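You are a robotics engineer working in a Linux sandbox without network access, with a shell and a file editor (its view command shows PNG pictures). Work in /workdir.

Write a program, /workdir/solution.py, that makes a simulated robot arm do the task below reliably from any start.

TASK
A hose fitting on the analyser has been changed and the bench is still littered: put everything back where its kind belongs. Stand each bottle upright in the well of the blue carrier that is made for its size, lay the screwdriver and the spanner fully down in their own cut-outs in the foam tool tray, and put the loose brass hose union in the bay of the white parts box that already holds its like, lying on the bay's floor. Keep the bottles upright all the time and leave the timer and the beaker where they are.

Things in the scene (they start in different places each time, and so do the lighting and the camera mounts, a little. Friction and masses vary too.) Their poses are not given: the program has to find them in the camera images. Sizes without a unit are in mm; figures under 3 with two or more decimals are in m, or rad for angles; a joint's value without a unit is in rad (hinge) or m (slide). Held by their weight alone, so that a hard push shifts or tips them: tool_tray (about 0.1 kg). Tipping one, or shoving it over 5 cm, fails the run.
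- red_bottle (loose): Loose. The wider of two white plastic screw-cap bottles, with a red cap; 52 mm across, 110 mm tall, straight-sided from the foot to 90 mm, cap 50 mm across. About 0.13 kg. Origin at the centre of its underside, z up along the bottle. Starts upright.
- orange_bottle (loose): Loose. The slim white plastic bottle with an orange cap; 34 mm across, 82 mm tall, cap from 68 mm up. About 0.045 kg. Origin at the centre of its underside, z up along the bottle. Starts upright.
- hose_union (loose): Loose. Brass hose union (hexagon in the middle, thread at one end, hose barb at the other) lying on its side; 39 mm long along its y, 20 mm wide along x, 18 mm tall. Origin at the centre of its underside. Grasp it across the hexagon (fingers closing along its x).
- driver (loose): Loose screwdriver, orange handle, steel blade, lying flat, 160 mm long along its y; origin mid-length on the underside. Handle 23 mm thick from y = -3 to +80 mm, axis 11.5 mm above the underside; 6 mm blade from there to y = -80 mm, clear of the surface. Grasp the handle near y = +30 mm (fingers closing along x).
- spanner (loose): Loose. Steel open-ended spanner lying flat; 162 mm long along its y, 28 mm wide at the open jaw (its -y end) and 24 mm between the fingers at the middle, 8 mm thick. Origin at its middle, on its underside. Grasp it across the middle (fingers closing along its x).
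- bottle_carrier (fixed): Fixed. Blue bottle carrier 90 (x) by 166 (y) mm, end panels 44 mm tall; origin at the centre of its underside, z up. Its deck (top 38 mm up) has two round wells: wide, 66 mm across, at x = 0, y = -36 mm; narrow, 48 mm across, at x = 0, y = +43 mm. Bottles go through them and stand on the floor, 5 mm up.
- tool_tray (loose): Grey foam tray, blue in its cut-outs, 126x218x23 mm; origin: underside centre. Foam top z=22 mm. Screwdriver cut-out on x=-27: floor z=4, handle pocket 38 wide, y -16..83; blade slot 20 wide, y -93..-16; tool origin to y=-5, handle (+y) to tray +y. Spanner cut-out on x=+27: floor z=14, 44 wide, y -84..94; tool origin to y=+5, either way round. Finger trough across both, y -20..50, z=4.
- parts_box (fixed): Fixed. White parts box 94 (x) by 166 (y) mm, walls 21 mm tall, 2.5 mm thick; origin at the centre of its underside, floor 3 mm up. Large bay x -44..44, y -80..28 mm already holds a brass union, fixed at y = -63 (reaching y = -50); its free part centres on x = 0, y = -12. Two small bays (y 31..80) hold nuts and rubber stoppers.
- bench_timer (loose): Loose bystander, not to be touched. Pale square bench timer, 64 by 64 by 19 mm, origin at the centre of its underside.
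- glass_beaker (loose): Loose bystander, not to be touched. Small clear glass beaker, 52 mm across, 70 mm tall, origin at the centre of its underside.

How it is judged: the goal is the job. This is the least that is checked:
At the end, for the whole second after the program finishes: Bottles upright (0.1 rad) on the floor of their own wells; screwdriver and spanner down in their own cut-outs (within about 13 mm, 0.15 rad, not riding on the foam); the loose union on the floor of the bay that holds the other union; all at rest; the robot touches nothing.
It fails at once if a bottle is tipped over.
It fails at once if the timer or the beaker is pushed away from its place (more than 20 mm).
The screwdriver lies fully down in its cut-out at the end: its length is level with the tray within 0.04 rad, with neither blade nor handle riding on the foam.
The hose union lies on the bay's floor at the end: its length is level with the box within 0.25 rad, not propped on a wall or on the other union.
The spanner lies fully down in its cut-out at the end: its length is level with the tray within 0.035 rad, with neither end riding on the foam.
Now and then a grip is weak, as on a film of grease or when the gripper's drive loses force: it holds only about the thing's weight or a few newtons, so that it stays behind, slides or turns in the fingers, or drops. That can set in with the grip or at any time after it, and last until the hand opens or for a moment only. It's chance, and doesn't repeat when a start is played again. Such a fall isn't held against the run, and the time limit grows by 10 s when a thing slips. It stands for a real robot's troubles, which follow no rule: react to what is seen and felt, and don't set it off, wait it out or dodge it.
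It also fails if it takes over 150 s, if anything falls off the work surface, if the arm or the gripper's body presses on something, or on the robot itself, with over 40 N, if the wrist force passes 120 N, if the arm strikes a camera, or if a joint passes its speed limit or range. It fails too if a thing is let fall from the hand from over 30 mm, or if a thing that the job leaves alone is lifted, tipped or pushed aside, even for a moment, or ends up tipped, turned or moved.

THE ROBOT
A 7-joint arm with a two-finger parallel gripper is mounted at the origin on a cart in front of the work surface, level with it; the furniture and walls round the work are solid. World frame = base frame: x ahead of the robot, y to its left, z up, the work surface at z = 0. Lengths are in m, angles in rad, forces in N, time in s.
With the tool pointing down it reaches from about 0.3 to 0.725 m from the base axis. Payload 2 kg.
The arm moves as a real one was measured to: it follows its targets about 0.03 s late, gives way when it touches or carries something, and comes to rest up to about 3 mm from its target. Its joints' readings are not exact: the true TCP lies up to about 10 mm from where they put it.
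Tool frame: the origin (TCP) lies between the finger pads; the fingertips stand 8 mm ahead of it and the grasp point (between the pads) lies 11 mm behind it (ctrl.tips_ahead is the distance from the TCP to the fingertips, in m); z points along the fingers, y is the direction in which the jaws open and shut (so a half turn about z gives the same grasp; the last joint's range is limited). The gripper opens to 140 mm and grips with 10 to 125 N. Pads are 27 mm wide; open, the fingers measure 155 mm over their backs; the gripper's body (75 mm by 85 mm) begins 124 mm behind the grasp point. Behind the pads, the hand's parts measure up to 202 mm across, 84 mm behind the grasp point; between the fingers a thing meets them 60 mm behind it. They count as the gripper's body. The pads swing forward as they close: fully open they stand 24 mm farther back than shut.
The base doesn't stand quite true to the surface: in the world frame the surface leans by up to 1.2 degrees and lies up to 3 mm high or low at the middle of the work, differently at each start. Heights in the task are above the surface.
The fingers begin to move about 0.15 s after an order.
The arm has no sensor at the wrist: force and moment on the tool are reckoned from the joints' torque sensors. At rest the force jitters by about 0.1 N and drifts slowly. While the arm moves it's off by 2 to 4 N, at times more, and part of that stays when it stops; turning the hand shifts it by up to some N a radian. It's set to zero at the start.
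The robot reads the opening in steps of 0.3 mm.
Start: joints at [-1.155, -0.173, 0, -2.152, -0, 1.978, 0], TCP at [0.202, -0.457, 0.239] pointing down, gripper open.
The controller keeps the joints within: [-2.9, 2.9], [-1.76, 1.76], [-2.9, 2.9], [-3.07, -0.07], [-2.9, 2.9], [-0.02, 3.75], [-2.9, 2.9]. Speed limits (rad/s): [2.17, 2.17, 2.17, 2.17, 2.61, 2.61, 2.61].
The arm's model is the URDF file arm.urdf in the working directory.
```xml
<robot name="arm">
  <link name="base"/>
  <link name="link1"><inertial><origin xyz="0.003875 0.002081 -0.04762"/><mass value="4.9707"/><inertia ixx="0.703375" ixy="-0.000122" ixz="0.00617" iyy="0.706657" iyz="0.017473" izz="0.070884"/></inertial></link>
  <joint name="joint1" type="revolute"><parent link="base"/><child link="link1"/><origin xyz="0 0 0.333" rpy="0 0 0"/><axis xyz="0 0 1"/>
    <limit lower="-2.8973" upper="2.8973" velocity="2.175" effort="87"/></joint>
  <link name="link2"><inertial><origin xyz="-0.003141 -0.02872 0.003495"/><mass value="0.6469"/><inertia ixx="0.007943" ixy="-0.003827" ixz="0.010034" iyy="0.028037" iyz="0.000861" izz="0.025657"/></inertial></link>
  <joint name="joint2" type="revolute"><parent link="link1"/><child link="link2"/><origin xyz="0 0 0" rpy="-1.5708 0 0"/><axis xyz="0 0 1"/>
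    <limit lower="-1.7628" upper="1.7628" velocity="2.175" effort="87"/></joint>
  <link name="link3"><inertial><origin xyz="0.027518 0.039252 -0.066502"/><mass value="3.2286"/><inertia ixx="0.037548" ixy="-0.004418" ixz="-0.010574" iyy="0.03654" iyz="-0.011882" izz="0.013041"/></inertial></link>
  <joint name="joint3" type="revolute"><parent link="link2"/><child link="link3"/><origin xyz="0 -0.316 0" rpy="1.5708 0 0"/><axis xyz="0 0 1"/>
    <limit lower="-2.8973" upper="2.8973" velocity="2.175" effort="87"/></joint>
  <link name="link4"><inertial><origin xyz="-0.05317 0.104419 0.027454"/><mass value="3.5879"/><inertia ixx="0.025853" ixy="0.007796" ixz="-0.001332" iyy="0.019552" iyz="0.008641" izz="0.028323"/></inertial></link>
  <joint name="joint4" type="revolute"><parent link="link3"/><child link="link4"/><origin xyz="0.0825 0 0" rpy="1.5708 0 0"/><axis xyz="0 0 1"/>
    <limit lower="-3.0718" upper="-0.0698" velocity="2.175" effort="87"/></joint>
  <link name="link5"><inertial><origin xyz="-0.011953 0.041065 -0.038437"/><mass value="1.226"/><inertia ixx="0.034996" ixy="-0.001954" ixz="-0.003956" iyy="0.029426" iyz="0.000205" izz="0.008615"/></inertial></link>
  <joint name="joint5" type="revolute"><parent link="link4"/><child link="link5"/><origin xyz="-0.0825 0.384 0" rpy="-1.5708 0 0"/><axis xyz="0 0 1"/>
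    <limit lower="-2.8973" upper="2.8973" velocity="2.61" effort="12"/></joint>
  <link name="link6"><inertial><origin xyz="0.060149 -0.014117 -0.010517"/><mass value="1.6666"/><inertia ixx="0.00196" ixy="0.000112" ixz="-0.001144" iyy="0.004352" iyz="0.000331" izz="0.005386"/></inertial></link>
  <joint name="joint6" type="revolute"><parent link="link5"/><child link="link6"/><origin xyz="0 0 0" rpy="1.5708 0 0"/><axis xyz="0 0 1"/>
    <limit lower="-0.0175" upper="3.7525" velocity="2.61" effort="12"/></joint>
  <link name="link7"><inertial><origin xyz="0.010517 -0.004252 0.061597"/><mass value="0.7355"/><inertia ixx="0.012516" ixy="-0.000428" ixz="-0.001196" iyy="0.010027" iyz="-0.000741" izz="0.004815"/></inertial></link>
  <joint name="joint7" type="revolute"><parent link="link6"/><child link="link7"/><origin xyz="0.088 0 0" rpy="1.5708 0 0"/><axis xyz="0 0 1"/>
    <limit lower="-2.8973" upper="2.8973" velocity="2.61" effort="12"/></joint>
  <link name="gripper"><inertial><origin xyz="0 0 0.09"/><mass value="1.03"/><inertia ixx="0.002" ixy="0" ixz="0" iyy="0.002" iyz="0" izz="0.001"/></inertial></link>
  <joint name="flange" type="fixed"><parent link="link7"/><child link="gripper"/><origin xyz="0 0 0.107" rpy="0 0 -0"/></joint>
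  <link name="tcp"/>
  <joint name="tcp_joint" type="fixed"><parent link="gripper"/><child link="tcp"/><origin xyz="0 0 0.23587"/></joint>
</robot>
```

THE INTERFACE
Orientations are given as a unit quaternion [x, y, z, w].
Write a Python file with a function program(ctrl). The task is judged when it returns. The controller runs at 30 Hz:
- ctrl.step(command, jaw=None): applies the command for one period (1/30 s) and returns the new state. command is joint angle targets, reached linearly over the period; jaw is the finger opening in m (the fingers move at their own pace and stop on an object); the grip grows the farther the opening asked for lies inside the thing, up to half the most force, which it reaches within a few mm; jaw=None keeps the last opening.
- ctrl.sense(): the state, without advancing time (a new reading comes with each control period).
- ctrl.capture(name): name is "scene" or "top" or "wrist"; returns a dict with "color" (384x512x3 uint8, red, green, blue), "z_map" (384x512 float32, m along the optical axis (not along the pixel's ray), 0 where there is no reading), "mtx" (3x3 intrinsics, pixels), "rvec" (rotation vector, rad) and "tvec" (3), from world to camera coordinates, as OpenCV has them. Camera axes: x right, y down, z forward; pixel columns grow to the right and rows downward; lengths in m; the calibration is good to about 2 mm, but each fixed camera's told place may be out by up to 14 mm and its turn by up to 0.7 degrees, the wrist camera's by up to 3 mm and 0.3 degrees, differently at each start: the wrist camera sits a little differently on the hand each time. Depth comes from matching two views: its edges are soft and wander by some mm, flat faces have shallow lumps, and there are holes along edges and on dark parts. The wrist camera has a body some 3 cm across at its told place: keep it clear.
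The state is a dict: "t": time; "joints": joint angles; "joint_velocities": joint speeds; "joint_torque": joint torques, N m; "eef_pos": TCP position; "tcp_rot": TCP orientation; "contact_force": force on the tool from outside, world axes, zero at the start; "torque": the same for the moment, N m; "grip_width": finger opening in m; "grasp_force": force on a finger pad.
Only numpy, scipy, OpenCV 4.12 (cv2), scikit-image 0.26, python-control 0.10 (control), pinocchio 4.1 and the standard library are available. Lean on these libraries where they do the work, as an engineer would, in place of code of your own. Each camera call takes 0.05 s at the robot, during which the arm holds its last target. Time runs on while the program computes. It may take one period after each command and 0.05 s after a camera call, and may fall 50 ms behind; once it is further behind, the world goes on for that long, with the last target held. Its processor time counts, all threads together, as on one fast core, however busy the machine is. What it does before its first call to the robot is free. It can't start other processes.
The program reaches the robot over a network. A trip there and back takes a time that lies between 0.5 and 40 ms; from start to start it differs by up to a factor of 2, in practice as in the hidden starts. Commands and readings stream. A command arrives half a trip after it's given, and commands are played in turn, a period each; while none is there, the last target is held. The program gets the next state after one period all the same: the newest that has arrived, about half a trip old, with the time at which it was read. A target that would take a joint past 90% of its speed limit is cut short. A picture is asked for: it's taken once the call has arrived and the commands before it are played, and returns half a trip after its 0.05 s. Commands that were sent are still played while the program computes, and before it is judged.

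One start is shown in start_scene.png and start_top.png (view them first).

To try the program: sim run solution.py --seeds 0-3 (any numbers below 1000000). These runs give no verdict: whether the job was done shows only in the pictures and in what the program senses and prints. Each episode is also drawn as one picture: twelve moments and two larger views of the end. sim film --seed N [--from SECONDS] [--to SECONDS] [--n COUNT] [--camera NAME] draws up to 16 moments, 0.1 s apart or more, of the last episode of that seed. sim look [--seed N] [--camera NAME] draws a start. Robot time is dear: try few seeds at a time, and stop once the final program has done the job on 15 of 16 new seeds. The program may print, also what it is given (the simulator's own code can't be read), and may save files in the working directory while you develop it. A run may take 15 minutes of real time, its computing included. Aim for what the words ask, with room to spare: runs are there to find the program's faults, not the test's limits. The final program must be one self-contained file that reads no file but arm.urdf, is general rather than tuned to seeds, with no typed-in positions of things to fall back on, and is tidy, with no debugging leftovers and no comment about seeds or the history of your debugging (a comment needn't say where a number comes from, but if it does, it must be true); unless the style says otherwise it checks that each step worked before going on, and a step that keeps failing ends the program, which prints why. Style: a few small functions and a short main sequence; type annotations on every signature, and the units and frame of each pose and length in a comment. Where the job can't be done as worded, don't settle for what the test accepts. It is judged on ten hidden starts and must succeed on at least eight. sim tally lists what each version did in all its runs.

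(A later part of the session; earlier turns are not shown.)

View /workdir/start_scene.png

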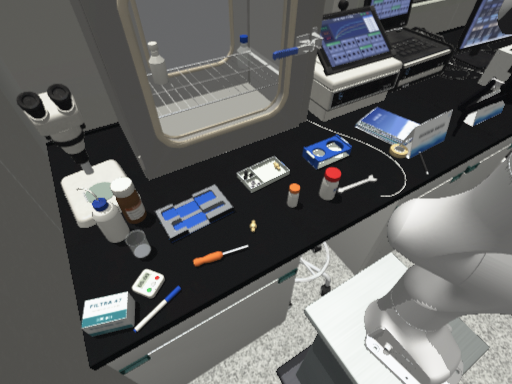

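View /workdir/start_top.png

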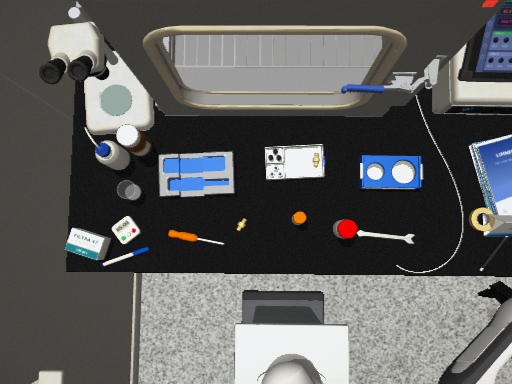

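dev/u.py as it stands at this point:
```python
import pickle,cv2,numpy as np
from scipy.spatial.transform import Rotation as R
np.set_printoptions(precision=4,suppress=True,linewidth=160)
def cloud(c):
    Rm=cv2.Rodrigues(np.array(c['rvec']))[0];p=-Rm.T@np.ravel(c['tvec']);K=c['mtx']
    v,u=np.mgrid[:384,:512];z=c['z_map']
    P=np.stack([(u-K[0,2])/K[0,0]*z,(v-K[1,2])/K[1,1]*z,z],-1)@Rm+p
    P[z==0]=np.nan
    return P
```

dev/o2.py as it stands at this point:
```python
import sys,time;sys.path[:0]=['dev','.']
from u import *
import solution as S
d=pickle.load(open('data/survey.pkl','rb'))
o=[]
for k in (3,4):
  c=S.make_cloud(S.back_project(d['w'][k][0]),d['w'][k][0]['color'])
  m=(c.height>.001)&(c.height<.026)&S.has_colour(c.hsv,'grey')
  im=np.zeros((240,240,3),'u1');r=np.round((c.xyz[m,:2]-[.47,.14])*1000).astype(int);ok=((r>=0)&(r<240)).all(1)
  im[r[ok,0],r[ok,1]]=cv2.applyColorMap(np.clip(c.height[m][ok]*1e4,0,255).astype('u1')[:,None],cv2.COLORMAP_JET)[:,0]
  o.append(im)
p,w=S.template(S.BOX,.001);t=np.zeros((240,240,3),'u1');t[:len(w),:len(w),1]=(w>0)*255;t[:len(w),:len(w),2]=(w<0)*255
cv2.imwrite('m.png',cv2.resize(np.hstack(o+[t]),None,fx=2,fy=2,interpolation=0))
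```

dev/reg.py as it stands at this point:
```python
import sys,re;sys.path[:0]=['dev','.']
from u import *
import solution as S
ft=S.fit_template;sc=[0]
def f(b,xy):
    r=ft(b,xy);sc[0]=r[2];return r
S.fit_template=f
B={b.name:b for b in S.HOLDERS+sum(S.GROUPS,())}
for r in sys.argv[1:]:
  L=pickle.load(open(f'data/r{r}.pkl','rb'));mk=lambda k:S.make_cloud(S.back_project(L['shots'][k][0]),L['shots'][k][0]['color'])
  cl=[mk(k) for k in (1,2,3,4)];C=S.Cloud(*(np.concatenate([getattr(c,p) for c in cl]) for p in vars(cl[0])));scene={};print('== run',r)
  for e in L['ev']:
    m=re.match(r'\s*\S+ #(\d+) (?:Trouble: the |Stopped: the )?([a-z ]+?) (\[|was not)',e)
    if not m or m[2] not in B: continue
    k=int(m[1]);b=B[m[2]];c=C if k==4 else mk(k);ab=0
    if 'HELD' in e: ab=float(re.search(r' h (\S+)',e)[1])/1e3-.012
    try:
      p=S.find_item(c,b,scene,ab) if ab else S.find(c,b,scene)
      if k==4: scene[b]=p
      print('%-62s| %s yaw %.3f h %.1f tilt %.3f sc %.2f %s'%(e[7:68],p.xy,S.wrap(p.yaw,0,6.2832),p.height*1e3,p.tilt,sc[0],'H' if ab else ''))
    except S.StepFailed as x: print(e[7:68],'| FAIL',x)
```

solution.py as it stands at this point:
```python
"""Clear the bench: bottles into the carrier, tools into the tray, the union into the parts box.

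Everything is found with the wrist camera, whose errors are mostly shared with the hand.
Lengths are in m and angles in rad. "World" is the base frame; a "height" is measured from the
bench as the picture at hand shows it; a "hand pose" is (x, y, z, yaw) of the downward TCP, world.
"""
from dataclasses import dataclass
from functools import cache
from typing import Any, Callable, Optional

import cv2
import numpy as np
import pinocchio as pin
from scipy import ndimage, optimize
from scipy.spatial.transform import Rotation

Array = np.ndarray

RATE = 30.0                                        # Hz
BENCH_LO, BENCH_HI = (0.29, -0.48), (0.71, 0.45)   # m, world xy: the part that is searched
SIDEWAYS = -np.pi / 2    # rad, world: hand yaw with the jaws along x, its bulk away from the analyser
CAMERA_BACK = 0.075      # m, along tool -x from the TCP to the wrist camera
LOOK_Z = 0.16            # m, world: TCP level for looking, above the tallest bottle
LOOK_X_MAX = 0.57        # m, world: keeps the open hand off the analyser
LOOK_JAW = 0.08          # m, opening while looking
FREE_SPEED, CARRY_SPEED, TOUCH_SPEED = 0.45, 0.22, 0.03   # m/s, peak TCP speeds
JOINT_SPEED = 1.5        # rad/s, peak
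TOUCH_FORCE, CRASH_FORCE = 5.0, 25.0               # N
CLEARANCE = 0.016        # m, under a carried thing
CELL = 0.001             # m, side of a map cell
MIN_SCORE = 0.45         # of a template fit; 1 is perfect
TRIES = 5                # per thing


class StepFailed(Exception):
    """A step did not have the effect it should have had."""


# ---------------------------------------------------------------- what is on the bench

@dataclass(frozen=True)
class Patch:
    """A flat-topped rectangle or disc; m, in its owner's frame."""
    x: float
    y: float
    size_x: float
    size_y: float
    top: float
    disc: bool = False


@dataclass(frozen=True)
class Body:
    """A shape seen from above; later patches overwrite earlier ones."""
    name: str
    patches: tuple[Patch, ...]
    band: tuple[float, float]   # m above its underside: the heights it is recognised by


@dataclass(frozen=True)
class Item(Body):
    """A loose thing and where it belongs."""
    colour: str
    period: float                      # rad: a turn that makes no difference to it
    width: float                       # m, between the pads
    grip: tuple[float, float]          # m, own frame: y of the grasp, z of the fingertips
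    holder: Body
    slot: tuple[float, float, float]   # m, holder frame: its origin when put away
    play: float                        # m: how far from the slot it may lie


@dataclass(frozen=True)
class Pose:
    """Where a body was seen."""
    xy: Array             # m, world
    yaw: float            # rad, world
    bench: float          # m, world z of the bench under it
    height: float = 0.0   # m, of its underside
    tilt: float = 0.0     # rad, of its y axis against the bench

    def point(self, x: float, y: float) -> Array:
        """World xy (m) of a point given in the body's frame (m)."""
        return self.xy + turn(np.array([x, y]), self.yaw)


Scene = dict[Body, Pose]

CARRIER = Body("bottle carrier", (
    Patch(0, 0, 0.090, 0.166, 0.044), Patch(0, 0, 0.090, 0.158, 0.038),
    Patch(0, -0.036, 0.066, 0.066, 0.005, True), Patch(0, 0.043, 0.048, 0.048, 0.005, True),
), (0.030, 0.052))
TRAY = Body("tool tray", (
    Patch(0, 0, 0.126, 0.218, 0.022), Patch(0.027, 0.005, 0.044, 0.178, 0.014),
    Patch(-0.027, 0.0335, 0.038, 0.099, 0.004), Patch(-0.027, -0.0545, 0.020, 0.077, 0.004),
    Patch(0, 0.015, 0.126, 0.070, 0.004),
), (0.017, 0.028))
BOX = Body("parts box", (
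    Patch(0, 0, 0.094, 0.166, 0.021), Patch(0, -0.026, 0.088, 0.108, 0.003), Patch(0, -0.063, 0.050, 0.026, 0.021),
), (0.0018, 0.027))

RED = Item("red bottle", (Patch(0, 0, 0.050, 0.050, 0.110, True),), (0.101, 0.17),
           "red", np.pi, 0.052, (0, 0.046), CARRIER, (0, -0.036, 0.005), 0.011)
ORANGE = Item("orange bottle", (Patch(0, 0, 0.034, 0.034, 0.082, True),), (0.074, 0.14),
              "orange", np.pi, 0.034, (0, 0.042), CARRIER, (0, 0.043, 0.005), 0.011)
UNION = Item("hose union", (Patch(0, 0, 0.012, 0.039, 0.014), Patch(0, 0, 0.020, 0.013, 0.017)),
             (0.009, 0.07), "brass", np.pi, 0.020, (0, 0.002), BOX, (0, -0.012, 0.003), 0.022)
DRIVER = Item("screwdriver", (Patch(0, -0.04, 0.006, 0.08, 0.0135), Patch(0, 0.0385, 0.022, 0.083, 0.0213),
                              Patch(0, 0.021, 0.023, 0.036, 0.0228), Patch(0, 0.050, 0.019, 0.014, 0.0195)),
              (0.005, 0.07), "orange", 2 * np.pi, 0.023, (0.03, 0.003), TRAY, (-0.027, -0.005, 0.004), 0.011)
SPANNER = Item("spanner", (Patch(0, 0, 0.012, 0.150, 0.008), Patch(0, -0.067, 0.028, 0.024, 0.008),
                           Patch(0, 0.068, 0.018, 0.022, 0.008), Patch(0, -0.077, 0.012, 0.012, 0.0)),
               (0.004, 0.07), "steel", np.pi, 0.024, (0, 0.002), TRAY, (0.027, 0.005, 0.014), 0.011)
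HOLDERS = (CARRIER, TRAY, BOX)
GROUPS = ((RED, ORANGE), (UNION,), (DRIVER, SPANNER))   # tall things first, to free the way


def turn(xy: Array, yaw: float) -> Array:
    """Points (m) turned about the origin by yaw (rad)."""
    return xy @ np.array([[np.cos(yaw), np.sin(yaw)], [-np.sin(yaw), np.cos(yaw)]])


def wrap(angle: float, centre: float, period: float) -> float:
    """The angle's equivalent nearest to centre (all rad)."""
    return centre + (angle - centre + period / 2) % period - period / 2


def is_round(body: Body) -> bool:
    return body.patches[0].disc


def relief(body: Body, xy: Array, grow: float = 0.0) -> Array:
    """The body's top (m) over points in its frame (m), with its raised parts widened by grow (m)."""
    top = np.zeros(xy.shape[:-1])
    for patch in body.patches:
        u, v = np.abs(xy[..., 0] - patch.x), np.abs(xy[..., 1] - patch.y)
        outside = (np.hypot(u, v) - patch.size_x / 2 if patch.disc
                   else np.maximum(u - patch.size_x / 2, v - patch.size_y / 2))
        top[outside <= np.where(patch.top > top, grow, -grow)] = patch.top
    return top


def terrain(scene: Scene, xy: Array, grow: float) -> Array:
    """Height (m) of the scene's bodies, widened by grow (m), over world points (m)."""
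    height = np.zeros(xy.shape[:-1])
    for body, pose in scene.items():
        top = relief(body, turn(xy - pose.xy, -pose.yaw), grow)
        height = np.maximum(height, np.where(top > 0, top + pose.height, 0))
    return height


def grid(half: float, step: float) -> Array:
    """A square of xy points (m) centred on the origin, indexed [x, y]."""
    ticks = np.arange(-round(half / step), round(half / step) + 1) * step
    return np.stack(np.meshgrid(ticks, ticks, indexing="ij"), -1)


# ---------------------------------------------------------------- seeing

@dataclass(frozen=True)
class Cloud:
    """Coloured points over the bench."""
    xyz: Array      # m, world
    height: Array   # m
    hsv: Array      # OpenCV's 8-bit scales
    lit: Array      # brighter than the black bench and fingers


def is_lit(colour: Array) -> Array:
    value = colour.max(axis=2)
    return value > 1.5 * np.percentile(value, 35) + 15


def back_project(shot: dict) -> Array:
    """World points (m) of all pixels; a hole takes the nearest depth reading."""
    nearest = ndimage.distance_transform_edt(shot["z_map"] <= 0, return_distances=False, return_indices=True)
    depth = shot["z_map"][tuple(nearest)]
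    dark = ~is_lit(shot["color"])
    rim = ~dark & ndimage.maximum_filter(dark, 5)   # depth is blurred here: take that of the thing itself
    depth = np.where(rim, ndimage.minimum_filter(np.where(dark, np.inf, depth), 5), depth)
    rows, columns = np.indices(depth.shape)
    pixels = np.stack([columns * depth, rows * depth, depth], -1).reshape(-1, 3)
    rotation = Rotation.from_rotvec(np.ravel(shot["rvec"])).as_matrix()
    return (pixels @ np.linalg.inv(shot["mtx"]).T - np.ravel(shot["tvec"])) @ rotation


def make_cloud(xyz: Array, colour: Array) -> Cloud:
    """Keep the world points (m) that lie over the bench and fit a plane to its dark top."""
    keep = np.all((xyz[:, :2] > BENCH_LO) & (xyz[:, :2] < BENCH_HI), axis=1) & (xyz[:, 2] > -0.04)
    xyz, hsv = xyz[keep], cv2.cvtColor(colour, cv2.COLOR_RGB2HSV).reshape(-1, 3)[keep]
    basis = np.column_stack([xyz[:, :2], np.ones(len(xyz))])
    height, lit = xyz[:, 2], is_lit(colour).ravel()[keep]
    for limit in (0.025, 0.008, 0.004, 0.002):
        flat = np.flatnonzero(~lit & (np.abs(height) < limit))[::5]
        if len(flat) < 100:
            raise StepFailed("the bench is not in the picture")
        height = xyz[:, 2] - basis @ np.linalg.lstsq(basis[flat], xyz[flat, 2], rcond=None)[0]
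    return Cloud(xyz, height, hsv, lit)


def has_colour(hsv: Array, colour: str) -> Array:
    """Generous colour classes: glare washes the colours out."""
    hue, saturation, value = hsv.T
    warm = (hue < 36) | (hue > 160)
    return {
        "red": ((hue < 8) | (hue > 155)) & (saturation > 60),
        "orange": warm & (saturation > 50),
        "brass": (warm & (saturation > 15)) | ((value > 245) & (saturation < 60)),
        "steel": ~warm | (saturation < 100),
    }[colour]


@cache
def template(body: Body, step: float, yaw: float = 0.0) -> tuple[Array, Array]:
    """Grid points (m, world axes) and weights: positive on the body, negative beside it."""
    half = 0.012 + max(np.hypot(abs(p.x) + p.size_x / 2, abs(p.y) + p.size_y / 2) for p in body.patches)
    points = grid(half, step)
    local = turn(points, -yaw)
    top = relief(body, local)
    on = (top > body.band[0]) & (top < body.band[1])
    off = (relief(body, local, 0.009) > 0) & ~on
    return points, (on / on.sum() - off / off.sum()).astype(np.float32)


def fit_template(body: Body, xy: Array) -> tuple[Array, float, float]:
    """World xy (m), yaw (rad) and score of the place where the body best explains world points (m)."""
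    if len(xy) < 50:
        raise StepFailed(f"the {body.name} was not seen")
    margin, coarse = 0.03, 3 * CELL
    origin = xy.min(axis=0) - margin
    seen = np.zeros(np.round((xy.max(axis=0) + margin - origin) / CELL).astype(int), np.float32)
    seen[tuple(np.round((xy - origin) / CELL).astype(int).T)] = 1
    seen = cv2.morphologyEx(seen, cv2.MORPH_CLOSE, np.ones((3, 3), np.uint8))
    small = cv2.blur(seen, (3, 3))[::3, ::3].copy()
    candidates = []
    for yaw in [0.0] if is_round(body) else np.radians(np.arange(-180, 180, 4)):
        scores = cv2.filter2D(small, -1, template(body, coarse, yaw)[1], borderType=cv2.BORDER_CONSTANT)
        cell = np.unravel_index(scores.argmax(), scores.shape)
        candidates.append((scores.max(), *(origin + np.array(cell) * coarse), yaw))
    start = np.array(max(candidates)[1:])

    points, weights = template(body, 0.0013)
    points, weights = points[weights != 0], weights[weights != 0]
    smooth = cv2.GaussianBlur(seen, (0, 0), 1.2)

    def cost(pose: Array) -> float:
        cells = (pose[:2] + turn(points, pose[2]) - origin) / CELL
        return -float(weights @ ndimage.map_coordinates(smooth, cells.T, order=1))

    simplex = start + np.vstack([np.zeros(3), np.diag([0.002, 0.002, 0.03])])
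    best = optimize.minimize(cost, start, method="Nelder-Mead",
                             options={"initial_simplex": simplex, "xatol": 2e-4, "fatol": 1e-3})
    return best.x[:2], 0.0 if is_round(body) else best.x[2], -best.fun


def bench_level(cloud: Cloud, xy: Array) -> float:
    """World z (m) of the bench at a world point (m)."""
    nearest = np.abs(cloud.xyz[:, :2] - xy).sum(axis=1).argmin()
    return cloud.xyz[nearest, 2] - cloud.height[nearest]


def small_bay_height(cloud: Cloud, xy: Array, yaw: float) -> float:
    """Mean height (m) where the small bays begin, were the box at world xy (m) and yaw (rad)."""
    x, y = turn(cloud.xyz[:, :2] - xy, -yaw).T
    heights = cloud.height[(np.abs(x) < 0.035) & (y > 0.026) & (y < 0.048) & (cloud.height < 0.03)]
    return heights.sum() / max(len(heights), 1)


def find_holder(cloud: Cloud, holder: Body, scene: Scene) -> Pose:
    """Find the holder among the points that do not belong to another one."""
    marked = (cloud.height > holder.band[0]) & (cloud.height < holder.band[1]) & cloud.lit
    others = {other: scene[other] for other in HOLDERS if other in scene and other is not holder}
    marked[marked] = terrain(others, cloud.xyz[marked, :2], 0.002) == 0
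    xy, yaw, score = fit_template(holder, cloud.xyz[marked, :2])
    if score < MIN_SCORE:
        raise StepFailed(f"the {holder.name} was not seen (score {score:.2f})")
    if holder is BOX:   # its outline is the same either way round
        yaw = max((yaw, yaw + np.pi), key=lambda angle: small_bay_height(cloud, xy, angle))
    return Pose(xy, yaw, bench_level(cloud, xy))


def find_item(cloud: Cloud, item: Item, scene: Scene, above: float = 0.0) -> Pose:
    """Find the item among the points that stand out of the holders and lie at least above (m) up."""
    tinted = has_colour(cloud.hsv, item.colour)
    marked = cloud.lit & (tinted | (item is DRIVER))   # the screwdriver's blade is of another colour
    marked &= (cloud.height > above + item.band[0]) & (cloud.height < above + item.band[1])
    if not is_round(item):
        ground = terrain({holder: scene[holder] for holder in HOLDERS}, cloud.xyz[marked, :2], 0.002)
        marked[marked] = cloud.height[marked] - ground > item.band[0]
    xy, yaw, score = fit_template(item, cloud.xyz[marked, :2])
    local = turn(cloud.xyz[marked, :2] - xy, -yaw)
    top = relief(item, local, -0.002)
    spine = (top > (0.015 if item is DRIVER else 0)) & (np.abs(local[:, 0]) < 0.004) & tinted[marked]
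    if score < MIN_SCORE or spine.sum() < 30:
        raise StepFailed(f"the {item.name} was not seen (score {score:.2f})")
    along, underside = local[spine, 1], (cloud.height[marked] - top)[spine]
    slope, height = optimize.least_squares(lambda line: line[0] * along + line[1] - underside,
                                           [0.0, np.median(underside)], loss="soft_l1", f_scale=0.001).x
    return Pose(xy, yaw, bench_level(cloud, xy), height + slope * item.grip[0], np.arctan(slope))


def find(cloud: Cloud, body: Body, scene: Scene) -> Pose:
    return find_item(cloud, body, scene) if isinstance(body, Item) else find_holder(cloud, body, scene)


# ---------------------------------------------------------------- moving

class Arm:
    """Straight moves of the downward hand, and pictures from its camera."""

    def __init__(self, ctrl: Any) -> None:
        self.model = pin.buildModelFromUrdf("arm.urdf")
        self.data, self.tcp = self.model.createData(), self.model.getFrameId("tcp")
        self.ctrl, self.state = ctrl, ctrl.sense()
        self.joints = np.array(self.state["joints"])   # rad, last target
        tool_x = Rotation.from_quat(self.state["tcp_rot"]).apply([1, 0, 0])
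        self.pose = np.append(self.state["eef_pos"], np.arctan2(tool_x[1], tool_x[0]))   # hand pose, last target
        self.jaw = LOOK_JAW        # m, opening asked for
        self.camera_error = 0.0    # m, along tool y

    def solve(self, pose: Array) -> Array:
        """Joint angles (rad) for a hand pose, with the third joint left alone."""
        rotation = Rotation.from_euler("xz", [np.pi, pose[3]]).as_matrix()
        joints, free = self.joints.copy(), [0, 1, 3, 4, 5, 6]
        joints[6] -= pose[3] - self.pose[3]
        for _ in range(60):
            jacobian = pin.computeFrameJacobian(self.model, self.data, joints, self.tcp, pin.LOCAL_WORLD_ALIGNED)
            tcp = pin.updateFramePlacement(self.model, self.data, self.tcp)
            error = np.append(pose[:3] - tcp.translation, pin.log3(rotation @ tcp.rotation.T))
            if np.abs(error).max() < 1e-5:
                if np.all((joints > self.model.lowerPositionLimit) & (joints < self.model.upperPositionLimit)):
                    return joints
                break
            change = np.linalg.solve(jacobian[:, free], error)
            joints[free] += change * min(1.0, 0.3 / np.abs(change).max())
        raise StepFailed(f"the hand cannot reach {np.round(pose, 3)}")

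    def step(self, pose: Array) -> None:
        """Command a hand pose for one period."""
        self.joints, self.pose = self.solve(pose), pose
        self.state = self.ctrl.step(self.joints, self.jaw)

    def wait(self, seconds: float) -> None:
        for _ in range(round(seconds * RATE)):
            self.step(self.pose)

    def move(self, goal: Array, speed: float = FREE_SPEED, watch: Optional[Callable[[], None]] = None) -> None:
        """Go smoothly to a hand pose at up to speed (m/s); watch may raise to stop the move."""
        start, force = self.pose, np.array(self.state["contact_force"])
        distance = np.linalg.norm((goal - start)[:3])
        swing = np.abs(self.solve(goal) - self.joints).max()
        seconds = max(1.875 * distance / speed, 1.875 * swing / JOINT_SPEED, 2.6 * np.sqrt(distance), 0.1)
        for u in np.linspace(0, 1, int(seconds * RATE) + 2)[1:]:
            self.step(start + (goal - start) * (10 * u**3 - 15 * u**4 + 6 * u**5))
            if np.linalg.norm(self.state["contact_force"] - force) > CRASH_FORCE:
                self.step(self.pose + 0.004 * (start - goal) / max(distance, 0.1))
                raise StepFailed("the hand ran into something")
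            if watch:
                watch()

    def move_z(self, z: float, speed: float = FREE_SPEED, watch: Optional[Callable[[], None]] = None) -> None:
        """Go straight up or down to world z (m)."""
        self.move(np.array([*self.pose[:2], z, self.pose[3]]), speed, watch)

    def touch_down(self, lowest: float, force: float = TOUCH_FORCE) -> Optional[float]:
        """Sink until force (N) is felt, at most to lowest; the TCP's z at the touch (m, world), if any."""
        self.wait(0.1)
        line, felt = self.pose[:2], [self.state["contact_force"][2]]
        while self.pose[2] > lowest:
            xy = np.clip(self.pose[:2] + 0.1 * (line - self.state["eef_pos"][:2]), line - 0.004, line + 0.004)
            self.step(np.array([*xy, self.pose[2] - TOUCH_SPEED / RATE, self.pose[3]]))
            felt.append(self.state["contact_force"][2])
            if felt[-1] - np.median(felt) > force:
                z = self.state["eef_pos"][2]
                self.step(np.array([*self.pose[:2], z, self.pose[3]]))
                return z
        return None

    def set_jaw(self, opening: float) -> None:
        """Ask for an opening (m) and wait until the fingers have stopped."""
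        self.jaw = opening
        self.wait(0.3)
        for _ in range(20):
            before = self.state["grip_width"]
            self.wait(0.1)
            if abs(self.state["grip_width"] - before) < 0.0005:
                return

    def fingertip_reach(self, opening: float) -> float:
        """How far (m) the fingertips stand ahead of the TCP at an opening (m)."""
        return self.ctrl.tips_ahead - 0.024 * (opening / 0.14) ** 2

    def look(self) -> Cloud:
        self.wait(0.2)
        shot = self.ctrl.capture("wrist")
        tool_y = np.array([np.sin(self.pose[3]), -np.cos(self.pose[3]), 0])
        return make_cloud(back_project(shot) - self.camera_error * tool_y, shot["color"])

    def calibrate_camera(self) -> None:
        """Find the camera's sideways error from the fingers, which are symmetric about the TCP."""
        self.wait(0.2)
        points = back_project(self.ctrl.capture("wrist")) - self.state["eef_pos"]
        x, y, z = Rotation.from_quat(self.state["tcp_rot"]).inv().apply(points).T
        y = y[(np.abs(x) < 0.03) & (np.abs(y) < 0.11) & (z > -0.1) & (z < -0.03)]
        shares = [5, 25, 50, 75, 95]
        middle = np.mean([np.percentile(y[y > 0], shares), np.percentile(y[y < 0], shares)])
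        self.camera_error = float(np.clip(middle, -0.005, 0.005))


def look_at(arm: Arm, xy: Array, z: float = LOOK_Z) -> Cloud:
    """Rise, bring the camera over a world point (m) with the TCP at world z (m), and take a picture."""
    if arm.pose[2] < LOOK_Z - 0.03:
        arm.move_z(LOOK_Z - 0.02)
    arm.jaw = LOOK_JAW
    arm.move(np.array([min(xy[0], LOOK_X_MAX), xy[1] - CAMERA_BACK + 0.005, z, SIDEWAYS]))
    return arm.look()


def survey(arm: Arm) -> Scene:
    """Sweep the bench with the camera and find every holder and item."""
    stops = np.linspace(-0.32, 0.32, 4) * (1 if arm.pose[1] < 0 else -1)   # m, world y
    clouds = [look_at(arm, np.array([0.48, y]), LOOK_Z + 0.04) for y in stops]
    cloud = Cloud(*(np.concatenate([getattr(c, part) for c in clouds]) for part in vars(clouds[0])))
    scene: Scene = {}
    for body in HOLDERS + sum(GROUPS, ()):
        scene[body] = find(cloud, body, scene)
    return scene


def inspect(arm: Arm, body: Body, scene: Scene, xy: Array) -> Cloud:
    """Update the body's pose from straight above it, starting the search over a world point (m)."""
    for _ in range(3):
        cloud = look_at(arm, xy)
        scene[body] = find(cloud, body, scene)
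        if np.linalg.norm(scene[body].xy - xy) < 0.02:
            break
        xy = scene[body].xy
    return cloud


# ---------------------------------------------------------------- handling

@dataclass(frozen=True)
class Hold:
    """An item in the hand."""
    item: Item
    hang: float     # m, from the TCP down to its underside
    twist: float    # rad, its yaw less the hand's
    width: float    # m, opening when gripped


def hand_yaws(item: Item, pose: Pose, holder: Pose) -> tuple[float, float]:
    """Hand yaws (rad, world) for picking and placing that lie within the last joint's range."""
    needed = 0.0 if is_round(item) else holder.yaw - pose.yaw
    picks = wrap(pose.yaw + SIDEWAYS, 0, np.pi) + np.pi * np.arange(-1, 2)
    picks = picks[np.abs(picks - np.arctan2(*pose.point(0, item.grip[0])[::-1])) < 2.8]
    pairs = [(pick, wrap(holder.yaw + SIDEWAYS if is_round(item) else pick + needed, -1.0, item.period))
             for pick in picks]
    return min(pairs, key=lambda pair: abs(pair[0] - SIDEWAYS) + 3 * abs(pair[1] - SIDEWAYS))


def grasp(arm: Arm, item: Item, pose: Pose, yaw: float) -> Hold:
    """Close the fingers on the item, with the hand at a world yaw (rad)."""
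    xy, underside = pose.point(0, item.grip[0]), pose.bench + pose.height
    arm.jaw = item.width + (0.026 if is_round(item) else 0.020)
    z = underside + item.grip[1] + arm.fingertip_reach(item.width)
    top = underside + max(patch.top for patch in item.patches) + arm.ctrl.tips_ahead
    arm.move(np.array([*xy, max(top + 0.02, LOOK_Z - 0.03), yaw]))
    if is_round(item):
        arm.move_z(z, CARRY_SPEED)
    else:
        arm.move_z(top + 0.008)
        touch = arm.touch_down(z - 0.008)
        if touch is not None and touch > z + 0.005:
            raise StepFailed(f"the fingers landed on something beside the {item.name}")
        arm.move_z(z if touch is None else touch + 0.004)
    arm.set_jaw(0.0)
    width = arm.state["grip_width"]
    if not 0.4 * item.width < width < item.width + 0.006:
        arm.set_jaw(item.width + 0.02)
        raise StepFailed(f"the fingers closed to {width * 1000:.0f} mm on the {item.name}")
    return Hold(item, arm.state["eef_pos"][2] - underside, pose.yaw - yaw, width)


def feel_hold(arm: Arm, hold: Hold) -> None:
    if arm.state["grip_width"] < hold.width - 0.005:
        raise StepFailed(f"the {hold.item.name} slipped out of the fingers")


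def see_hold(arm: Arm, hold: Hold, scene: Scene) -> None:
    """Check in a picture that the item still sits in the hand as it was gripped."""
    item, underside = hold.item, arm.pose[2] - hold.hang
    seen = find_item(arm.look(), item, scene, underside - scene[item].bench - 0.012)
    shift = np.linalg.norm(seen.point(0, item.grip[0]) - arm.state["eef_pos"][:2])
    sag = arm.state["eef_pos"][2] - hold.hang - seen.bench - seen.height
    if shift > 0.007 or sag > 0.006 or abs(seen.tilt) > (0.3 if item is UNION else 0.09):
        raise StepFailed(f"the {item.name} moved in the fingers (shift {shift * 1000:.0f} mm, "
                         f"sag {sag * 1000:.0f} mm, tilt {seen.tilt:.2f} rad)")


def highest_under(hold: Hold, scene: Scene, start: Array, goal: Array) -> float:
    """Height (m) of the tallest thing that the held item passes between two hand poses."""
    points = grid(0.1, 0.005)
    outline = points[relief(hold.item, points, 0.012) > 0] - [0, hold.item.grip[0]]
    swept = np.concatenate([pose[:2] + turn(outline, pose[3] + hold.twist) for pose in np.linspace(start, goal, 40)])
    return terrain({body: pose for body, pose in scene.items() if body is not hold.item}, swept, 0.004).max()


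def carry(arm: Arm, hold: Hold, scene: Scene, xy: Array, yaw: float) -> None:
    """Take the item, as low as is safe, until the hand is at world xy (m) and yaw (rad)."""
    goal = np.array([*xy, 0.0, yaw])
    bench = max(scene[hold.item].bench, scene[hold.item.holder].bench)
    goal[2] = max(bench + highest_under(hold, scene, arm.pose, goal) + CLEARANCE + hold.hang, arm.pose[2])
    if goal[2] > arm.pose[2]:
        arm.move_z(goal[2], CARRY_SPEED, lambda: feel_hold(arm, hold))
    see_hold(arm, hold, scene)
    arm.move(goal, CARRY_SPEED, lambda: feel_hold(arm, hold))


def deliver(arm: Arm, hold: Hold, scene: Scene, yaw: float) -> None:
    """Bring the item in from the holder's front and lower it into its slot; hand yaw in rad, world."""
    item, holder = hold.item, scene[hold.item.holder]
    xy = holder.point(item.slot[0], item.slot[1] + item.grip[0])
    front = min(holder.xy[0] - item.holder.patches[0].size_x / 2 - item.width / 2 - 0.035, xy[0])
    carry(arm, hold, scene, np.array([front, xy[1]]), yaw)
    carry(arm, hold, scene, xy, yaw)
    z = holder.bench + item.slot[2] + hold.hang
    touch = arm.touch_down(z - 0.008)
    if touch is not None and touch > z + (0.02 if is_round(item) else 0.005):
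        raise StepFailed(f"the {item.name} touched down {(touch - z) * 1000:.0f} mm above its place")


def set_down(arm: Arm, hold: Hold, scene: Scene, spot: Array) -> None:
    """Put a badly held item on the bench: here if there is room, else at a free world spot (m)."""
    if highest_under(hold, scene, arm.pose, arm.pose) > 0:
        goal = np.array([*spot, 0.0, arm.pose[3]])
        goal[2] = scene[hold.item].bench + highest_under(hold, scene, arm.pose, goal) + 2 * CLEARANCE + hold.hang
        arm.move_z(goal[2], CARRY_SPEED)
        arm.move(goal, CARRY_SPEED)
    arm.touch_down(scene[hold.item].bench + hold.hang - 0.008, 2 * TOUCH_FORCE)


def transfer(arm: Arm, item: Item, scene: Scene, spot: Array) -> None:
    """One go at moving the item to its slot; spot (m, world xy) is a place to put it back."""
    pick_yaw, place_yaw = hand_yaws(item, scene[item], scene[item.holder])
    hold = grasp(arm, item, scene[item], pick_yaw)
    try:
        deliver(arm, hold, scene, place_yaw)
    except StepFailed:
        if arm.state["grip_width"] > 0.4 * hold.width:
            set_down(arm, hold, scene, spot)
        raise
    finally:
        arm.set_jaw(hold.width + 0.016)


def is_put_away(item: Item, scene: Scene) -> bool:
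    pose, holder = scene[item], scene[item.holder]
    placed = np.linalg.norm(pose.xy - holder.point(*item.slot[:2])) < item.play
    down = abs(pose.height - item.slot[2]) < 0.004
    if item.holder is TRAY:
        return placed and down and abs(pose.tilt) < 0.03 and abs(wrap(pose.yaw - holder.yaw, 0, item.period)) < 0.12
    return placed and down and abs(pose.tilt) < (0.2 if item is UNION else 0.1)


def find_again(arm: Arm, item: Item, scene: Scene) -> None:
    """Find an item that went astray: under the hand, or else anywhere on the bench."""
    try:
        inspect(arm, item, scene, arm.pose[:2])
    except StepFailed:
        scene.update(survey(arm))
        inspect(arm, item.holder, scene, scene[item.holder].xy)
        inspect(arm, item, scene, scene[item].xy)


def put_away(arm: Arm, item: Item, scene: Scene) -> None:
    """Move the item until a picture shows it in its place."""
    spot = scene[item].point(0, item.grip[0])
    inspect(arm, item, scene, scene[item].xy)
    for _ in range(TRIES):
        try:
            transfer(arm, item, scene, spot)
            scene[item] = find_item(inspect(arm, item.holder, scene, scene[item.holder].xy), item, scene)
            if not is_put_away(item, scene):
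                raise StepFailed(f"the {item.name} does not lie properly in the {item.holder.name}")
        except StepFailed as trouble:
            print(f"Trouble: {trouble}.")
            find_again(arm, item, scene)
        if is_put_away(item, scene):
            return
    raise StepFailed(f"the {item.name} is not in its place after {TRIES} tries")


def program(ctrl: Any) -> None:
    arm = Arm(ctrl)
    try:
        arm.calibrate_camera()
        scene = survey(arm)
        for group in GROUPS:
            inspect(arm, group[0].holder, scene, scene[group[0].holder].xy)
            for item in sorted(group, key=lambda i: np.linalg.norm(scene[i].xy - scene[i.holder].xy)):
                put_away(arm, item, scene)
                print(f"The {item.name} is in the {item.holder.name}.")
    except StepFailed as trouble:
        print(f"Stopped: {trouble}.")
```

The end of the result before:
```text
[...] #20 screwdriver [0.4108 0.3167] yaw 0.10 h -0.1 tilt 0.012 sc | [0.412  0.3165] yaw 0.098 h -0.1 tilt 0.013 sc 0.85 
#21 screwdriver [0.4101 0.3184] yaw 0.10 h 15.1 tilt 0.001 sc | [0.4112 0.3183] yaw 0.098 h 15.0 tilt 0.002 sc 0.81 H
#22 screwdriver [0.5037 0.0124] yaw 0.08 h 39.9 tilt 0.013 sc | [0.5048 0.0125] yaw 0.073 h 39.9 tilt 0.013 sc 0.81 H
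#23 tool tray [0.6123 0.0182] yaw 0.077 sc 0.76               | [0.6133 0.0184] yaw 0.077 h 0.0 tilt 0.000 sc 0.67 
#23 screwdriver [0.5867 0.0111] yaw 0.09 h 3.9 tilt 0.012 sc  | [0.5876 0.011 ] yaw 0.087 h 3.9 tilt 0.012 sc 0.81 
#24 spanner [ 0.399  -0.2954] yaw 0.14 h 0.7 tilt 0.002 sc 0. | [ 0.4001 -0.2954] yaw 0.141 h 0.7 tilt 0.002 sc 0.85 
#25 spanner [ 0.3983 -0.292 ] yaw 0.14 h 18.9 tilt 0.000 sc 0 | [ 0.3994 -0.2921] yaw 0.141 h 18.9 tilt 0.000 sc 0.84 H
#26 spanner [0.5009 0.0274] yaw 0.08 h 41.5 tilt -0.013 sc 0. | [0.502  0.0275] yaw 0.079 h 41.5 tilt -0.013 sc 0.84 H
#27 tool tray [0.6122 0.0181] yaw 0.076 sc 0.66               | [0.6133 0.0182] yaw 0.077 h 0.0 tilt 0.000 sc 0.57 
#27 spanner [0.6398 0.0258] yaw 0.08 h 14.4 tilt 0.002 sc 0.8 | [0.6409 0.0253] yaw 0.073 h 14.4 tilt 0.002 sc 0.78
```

```bash
cd /workdir; cat > dev/o2.py <<'E'
import sys,time;sys.path[:0]=['dev','.']
from u import *
import solution as S
o=[]
for r,ks,org in ((1,[4],[.46,.17]),(1,[3],[.46,.17]),(2,[4],[.46,.14]),(2,[2],[.33,-.13]),(2,[3],[.33,-.13]),(2,[2,3],[.33,-.13])):
  L=pickle.load(open(f'data/r{r}.pkl','rb'));im=np.zeros((240,240,3),'u1')
  for k in ks:
    c=S.make_cloud(S.back_project(L['shots'][k][0]),L['shots'][k][0]['color'])
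    m=(c.height>.0018)&(c.height<.027)&c.lit
    q=np.round((c.xyz[m,:2]-org)*1000).astype(int);ok=((q>=0)&(q<240)).all(1)
    im[q[ok,0],q[ok,1]]=cv2.applyColorMap(np.clip(c.height[m][ok]*1e4,0,255).astype('u1')[:,None],cv2.COLORMAP_JET)[:,0]
  o.append(im)
cv2.imwrite('m.png',cv2.resize(np.vstack([np.hstack(o[:3]),np.hstack(o[3:])]),None,fx=2,fy=2,interpolation=0))
E
python3 dev/o2.py
```

View /workdir/m.png

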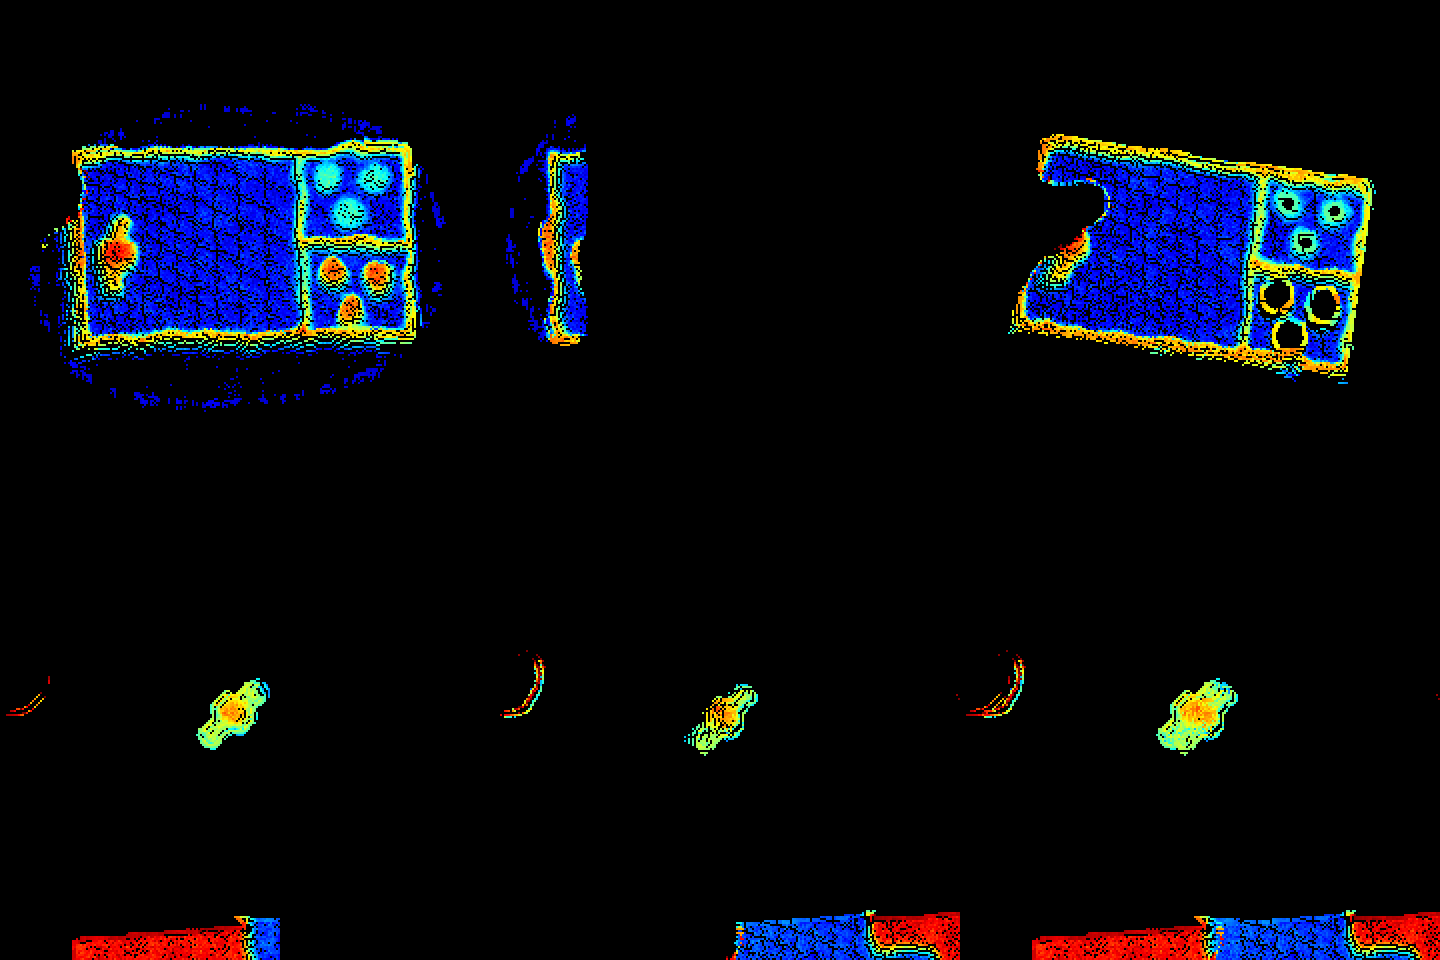

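```bash
cd /workdir; cat > dev/ed.py <<'E'
s=open('solution.py').read()
def rep(a,b):
    global s
    assert s.count(a)==1,a
    s=s.replace(a,b)
def cut(a,b,new):
    global s
    i=s.index(a);j=s.index(b,i);s=s[:i]+new+s[j:]
def save(): open('solution.py','w').write(s)
E
python3 - <<'E'
exec(open('dev/ed.py').read())
rep('''    dark = ~is_lit(shot["color"])
''','''    value = shot["color"].max(axis=2)
    dark = value < 0.45 * ndimage.maximum_filter(value, 5) - 10
''')
cut("def is_lit","def back_project","")
rep('''    height, lit = xyz[:, 2], is_lit(colour).ravel()[keep]
''','''    height, lit = xyz[:, 2], hsv[:, 2] > 1.5 * np.percentile(hsv[:, 2], 35) + 15
''')
cut("    stops = np.linspace","    scene: Scene = {}",'''    stops = np.linspace(-0.32, 0.32, 5) * (1 if arm.pose[1] < 0 else -1)   # m, world y
    cloud = stitch([look_at(arm, np.array([0.48, y]), LOOK_Z + 0.04) for y in stops], stops)
''')
rep('''def has_colour(''','''def stitch(clouds: list[Cloud], stops: Array) -> Cloud:
    """Join pictures taken over the world y of stops (m); low ground comes from the nearest one only."""
    parts = []
    for cloud, stop in zip(clouds, stops):
        distances = np.abs(cloud.xyz[:, 1, None] - stops).min(axis=1)
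        keep = (np.abs(cloud.xyz[:, 1] - stop) < distances + 0.008) | (cloud.height > 0.07)
        parts.append([field[keep] for field in vars(cloud).values()])
    return Cloud(*(np.concatenate(field) for field in zip(*parts)))


def has_colour(''')
rep("terrain({holder: scene[holder] for holder in HOLDERS}, cloud.xyz[marked, :2], 0.002)","terrain(without(scene, item), cloud.xyz[marked, :2], 0.003)")
rep("terrain({body: pose for body, pose in scene.items() if body is not hold.item}, swept","terrain(without(scene, hold.item), swept")
rep("def grid(",'''def without(scene: Scene, body: Body) -> Scene:
    return {other: pose for other, pose in scene.items() if other is not body}


def grid(''')
rep("stand out of the holders","stand out of the other bodies")
rep("HOLDERS + sum(GROUPS, ())","HOLDERS + (RED, ORANGE, DRIVER, SPANNER, UNION)")
rep("MIN_SCORE = 0.45","MIN_SCORE = 0.4 ")
save()
r=open('dev/reg.py').read()
r=r.replace("cl=[mk(k) for k in (1,2,3,4)];C=S.Cloud(*(np.concatenate([getattr(c,p) for c in cl]) for p in vars(cl[0])))","N=int(re.search(r'#(\\d+)',L['ev'][0])[1]);C=S.stitch([mk(k) for k in range(1,N+1)],np.linspace(-.32,.32,N))").replace("k==4","k==N")
r=r.replace("for e in L['ev']:","for e in sorted(L['ev'][:8],key=lambda e:'union' in e)+L['ev'][8:]:").replace("if k==N: scene[b]=p","if not ab: scene[b]=p").replace("    if 'HELD'","    if r=='1' and k==18: continue\n    if 'HELD'")
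open('dev/reg.py','w').write(r)
E
OMP_NUM_THREADS=1 python3 dev/reg.py 1 2 | cut -c1-22,62-
```

```text
== run 1
#4 bottle carrier [ 0. | [ 0.597  -0.0062] yaw 0.125 h 0.0 tilt 0.000 sc 0.78 
#4 tool tray [ 0.5843  | [ 0.5823 -0.2949] yaw -0.025 h 0.0 tilt 0.000 sc 0.88 
#4 parts box [0.5764 0 | [0.5796 0.2987] yaw 0.011 h 0.0 tilt 0.000 sc 0.62 
#4 red bottle [ 0.4451 | [ 0.4438 -0.0115] yaw 0.000 h -0.0 tilt -0.021 sc 0.81 
#4 orange bottle [0.44 | [0.4459 0.1167] yaw 0.000 h -0.2 tilt 0.026 sc 0.83 
#4 screwdriver [ 0.393 | [ 0.3916 -0.3077] yaw 0.279 h -0.1 tilt 0.012 sc 0.83 
#4 spanner [0.3955 0.2 | [0.394  0.2763] yaw 0.168 h 0.7 tilt -0.001 sc 0.83 
#4 hose union [ 0.4329 | [ 0.4308 -0.1305] yaw 1.611 h 0.2 tilt 0.025 sc 0.85 
#5 bottle carrier [ 0. | [ 0.596  -0.0054] yaw 0.135 h 0.0 tilt 0.000 sc 0.82 
#6 red bottle [ 0.4431 | [ 0.443  -0.0116] yaw 0.000 h 0.1 tilt -0.032 sc 0.89 
#7 red bottle [ 0.4414 | [ 0.4403 -0.01  ] yaw 0.000 h 15.1 tilt -0.028 sc 0.83 H
#8 red bottle [ 0.4906 | [ 0.4893 -0.04  ] yaw 0.000 h 59.0 tilt -0.024 sc 0.83 H
#9 bottle carrier [ 0. | [ 0.5964 -0.0063] yaw 0.139 h 0.0 tilt 0.000 sc 0.77 
#9 red bottle [ 0.6041 | [ 0.6028 -0.0408] yaw 0.000 h 5.0 tilt -0.025 sc 0.89 
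#10 orange bottle [0.4 | [0.4447 0.1152] yaw 0.000 h -0.0 tilt 0.006 sc 0.88 
#11 orange bottle [0.4 | [0.4419 0.1163] yaw 0.000 h 15.2 tilt 0.021 sc 0.84 H
#12 orange bottle [0.4 | [0.4985 0.0369] yaw 0.000 h 59.2 tilt 0.042 sc 0.81 H
#13 bottle carrier [ 0 | [ 0.5962 -0.0063] yaw 0.144 h 0.0 tilt 0.000 sc 0.76 
#13 Trouble: the orang | [0.5906 0.0374] yaw 0.000 h 4.9 tilt 0.031 sc 0.88 
#19 bottle carrier [ 0 | [ 0.5964 -0.0065] yaw 0.144 h 0.0 tilt 0.000 sc 0.75 
#20 Stopped: the orang | [0.5904 0.0373] yaw 0.000 h 4.8 tilt 0.031 sc 0.87 
== run 2
#4 bottle carrier [ 0. | [ 0.5846 -0.2501] yaw -0.158 h 0.0 tilt 0.000 sc 0.80 
#4 tool tray [0.6116 0 | [0.6121 0.0183] yaw 0.069 h 0.0 tilt 0.000 sc 0.85 
#4 parts box [0.5854 0 | [0.5867 0.2596] yaw -0.133 h 0.0 tilt 0.000 sc 0.64 
#4 red bottle [0.4194  | [0.4209 0.1344] yaw 0.000 h -0.1 tilt -0.013 sc 0.83 
#4 orange bottle [ 0.4 | [ 0.426  -0.1215] yaw 0.000 h -0.4 tilt -0.016 sc 0.81 
#4 screwdriver [0.412  | [0.4127 0.316 ] yaw 0.097 h -0.1 tilt 0.004 sc 0.83 
#4 spanner [ 0.4008 -0 | [ 0.4011 -0.2962] yaw 0.144 h 0.7 tilt -0.004 sc 0.82 
#4 hose union [ 0.4458 | [ 0.4464 -0.0126] yaw 0.681 h 0.4 tilt -0.032 sc 0.81 
#5 bottle carrier [ 0. | [ 0.5845 -0.2489] yaw -0.137 h 0.0 tilt 0.000 sc 0.83 
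#6 orange bottle [ 0.4 | [ 0.4251 -0.1231] yaw 0.000 h -0.5 tilt -0.005 sc 0.89 
#7 orange bottle [ 0.4 | [ 0.4235 -0.1207] yaw 0.000 h 15.6 tilt -0.010 sc 0.86 H
#8 orange bottle [ 0.4 | [ 0.4872 -0.2047] yaw 0.000 h 59.3 tilt -0.008 sc 0.85 H
#9 bottle carrier [ 0. | [ 0.5845 -0.2493] yaw -0.138 h 0.0 tilt 0.000 sc 0.82 
#9 orange bottle [ 0.5 | [ 0.5901 -0.2062] yaw 0.000 h 4.7 tilt -0.023 sc 0.88 
#10 red bottle [0.4192 | [0.4203 0.1338] yaw 0.000 h -0.2 tilt -0.005 sc 0.90 
#11 red bottle [0.4183 | [0.4193 0.1346] yaw 0.000 h 31.9 tilt -0.004 sc 0.83 H
#12 red bottle [ 0.476 | [ 0.4778 -0.2828] yaw 0.000 h 61.1 tilt 0.011 sc 0.85 H
#13 bottle carrier [ 0 | [ 0.5843 -0.2499] yaw -0.137 h 0.0 tilt 0.000 sc 0.77 
#13 red bottle [ 0.575 | [ 0.5771 -0.2838] yaw 0.000 h 4.8 tilt -0.006 sc 0.90 
#14 parts box [0.586   | [0.587  0.2549] yaw -0.142 h 0.0 tilt 0.000 sc 0.71 
#15 hose union [ 0.445 | [ 0.4471 -0.0114] yaw 0.786 h 0.5 tilt 0.019 sc 0.86 
#16 hose union [ 0.444 | [ 0.4447 -0.009 ] yaw 0.791 h 19.6 tilt -0.002 sc 0.77 H
#17 hose union [0.4935 | [0.4945 0.2445] yaw 3.017 h 36.5 tilt 0.019 sc 0.78 H
#18 parts box [0.5861  | [0.5873 0.2549] yaw -0.140 h 0.0 tilt 0.000 sc 0.70 
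#18 hose union [0.586  | [0.5873 0.2444] yaw 2.996 h 3.3 tilt -0.009 sc 0.78 
#19 tool tray [0.6122  | [0.6133 0.0181] yaw 0.076 h 0.0 tilt 0.000 sc 0.76 
#20 screwdriver [0.410 | [0.4117 0.317 ] yaw 0.097 h -0.1 tilt 0.011 sc 0.85 
#21 screwdriver [0.410 | [0.4111 0.3182] yaw 0.100 h 15.0 tilt 0.003 sc 0.82 H
#22 screwdriver [0.503 | [0.5048 0.0126] yaw 0.077 h 39.9 tilt 0.014 sc 0.82 H
#23 tool tray [0.6123  | [0.6135 0.0181] yaw 0.077 h 0.0 tilt 0.000 sc 0.68 
#23 screwdriver [0.586 | [0.5876 0.0109] yaw 0.086 h 3.9 tilt 0.012 sc 0.82 
#24 spanner [ 0.399  - | [ 0.4    -0.2954] yaw 0.141 h 0.7 tilt 0.002 sc 0.85 
#25 spanner [ 0.3983 - | [ 0.3993 -0.2918] yaw 0.142 h 18.9 tilt 0.000 sc 0.84 H
#26 spanner [0.5009 0. | [0.502  0.0276] yaw 0.080 h 41.4 tilt -0.013 sc 0.84 H
#27 tool tray [0.6122  | [0.6134 0.0177] yaw 0.077 h 0.0 tilt 0.000 sc 0.59 
#27 spanner [0.6398 0. | [0.6409 0.0254] yaw 0.073 h 14.4 tilt 0.002 sc 0.78
```

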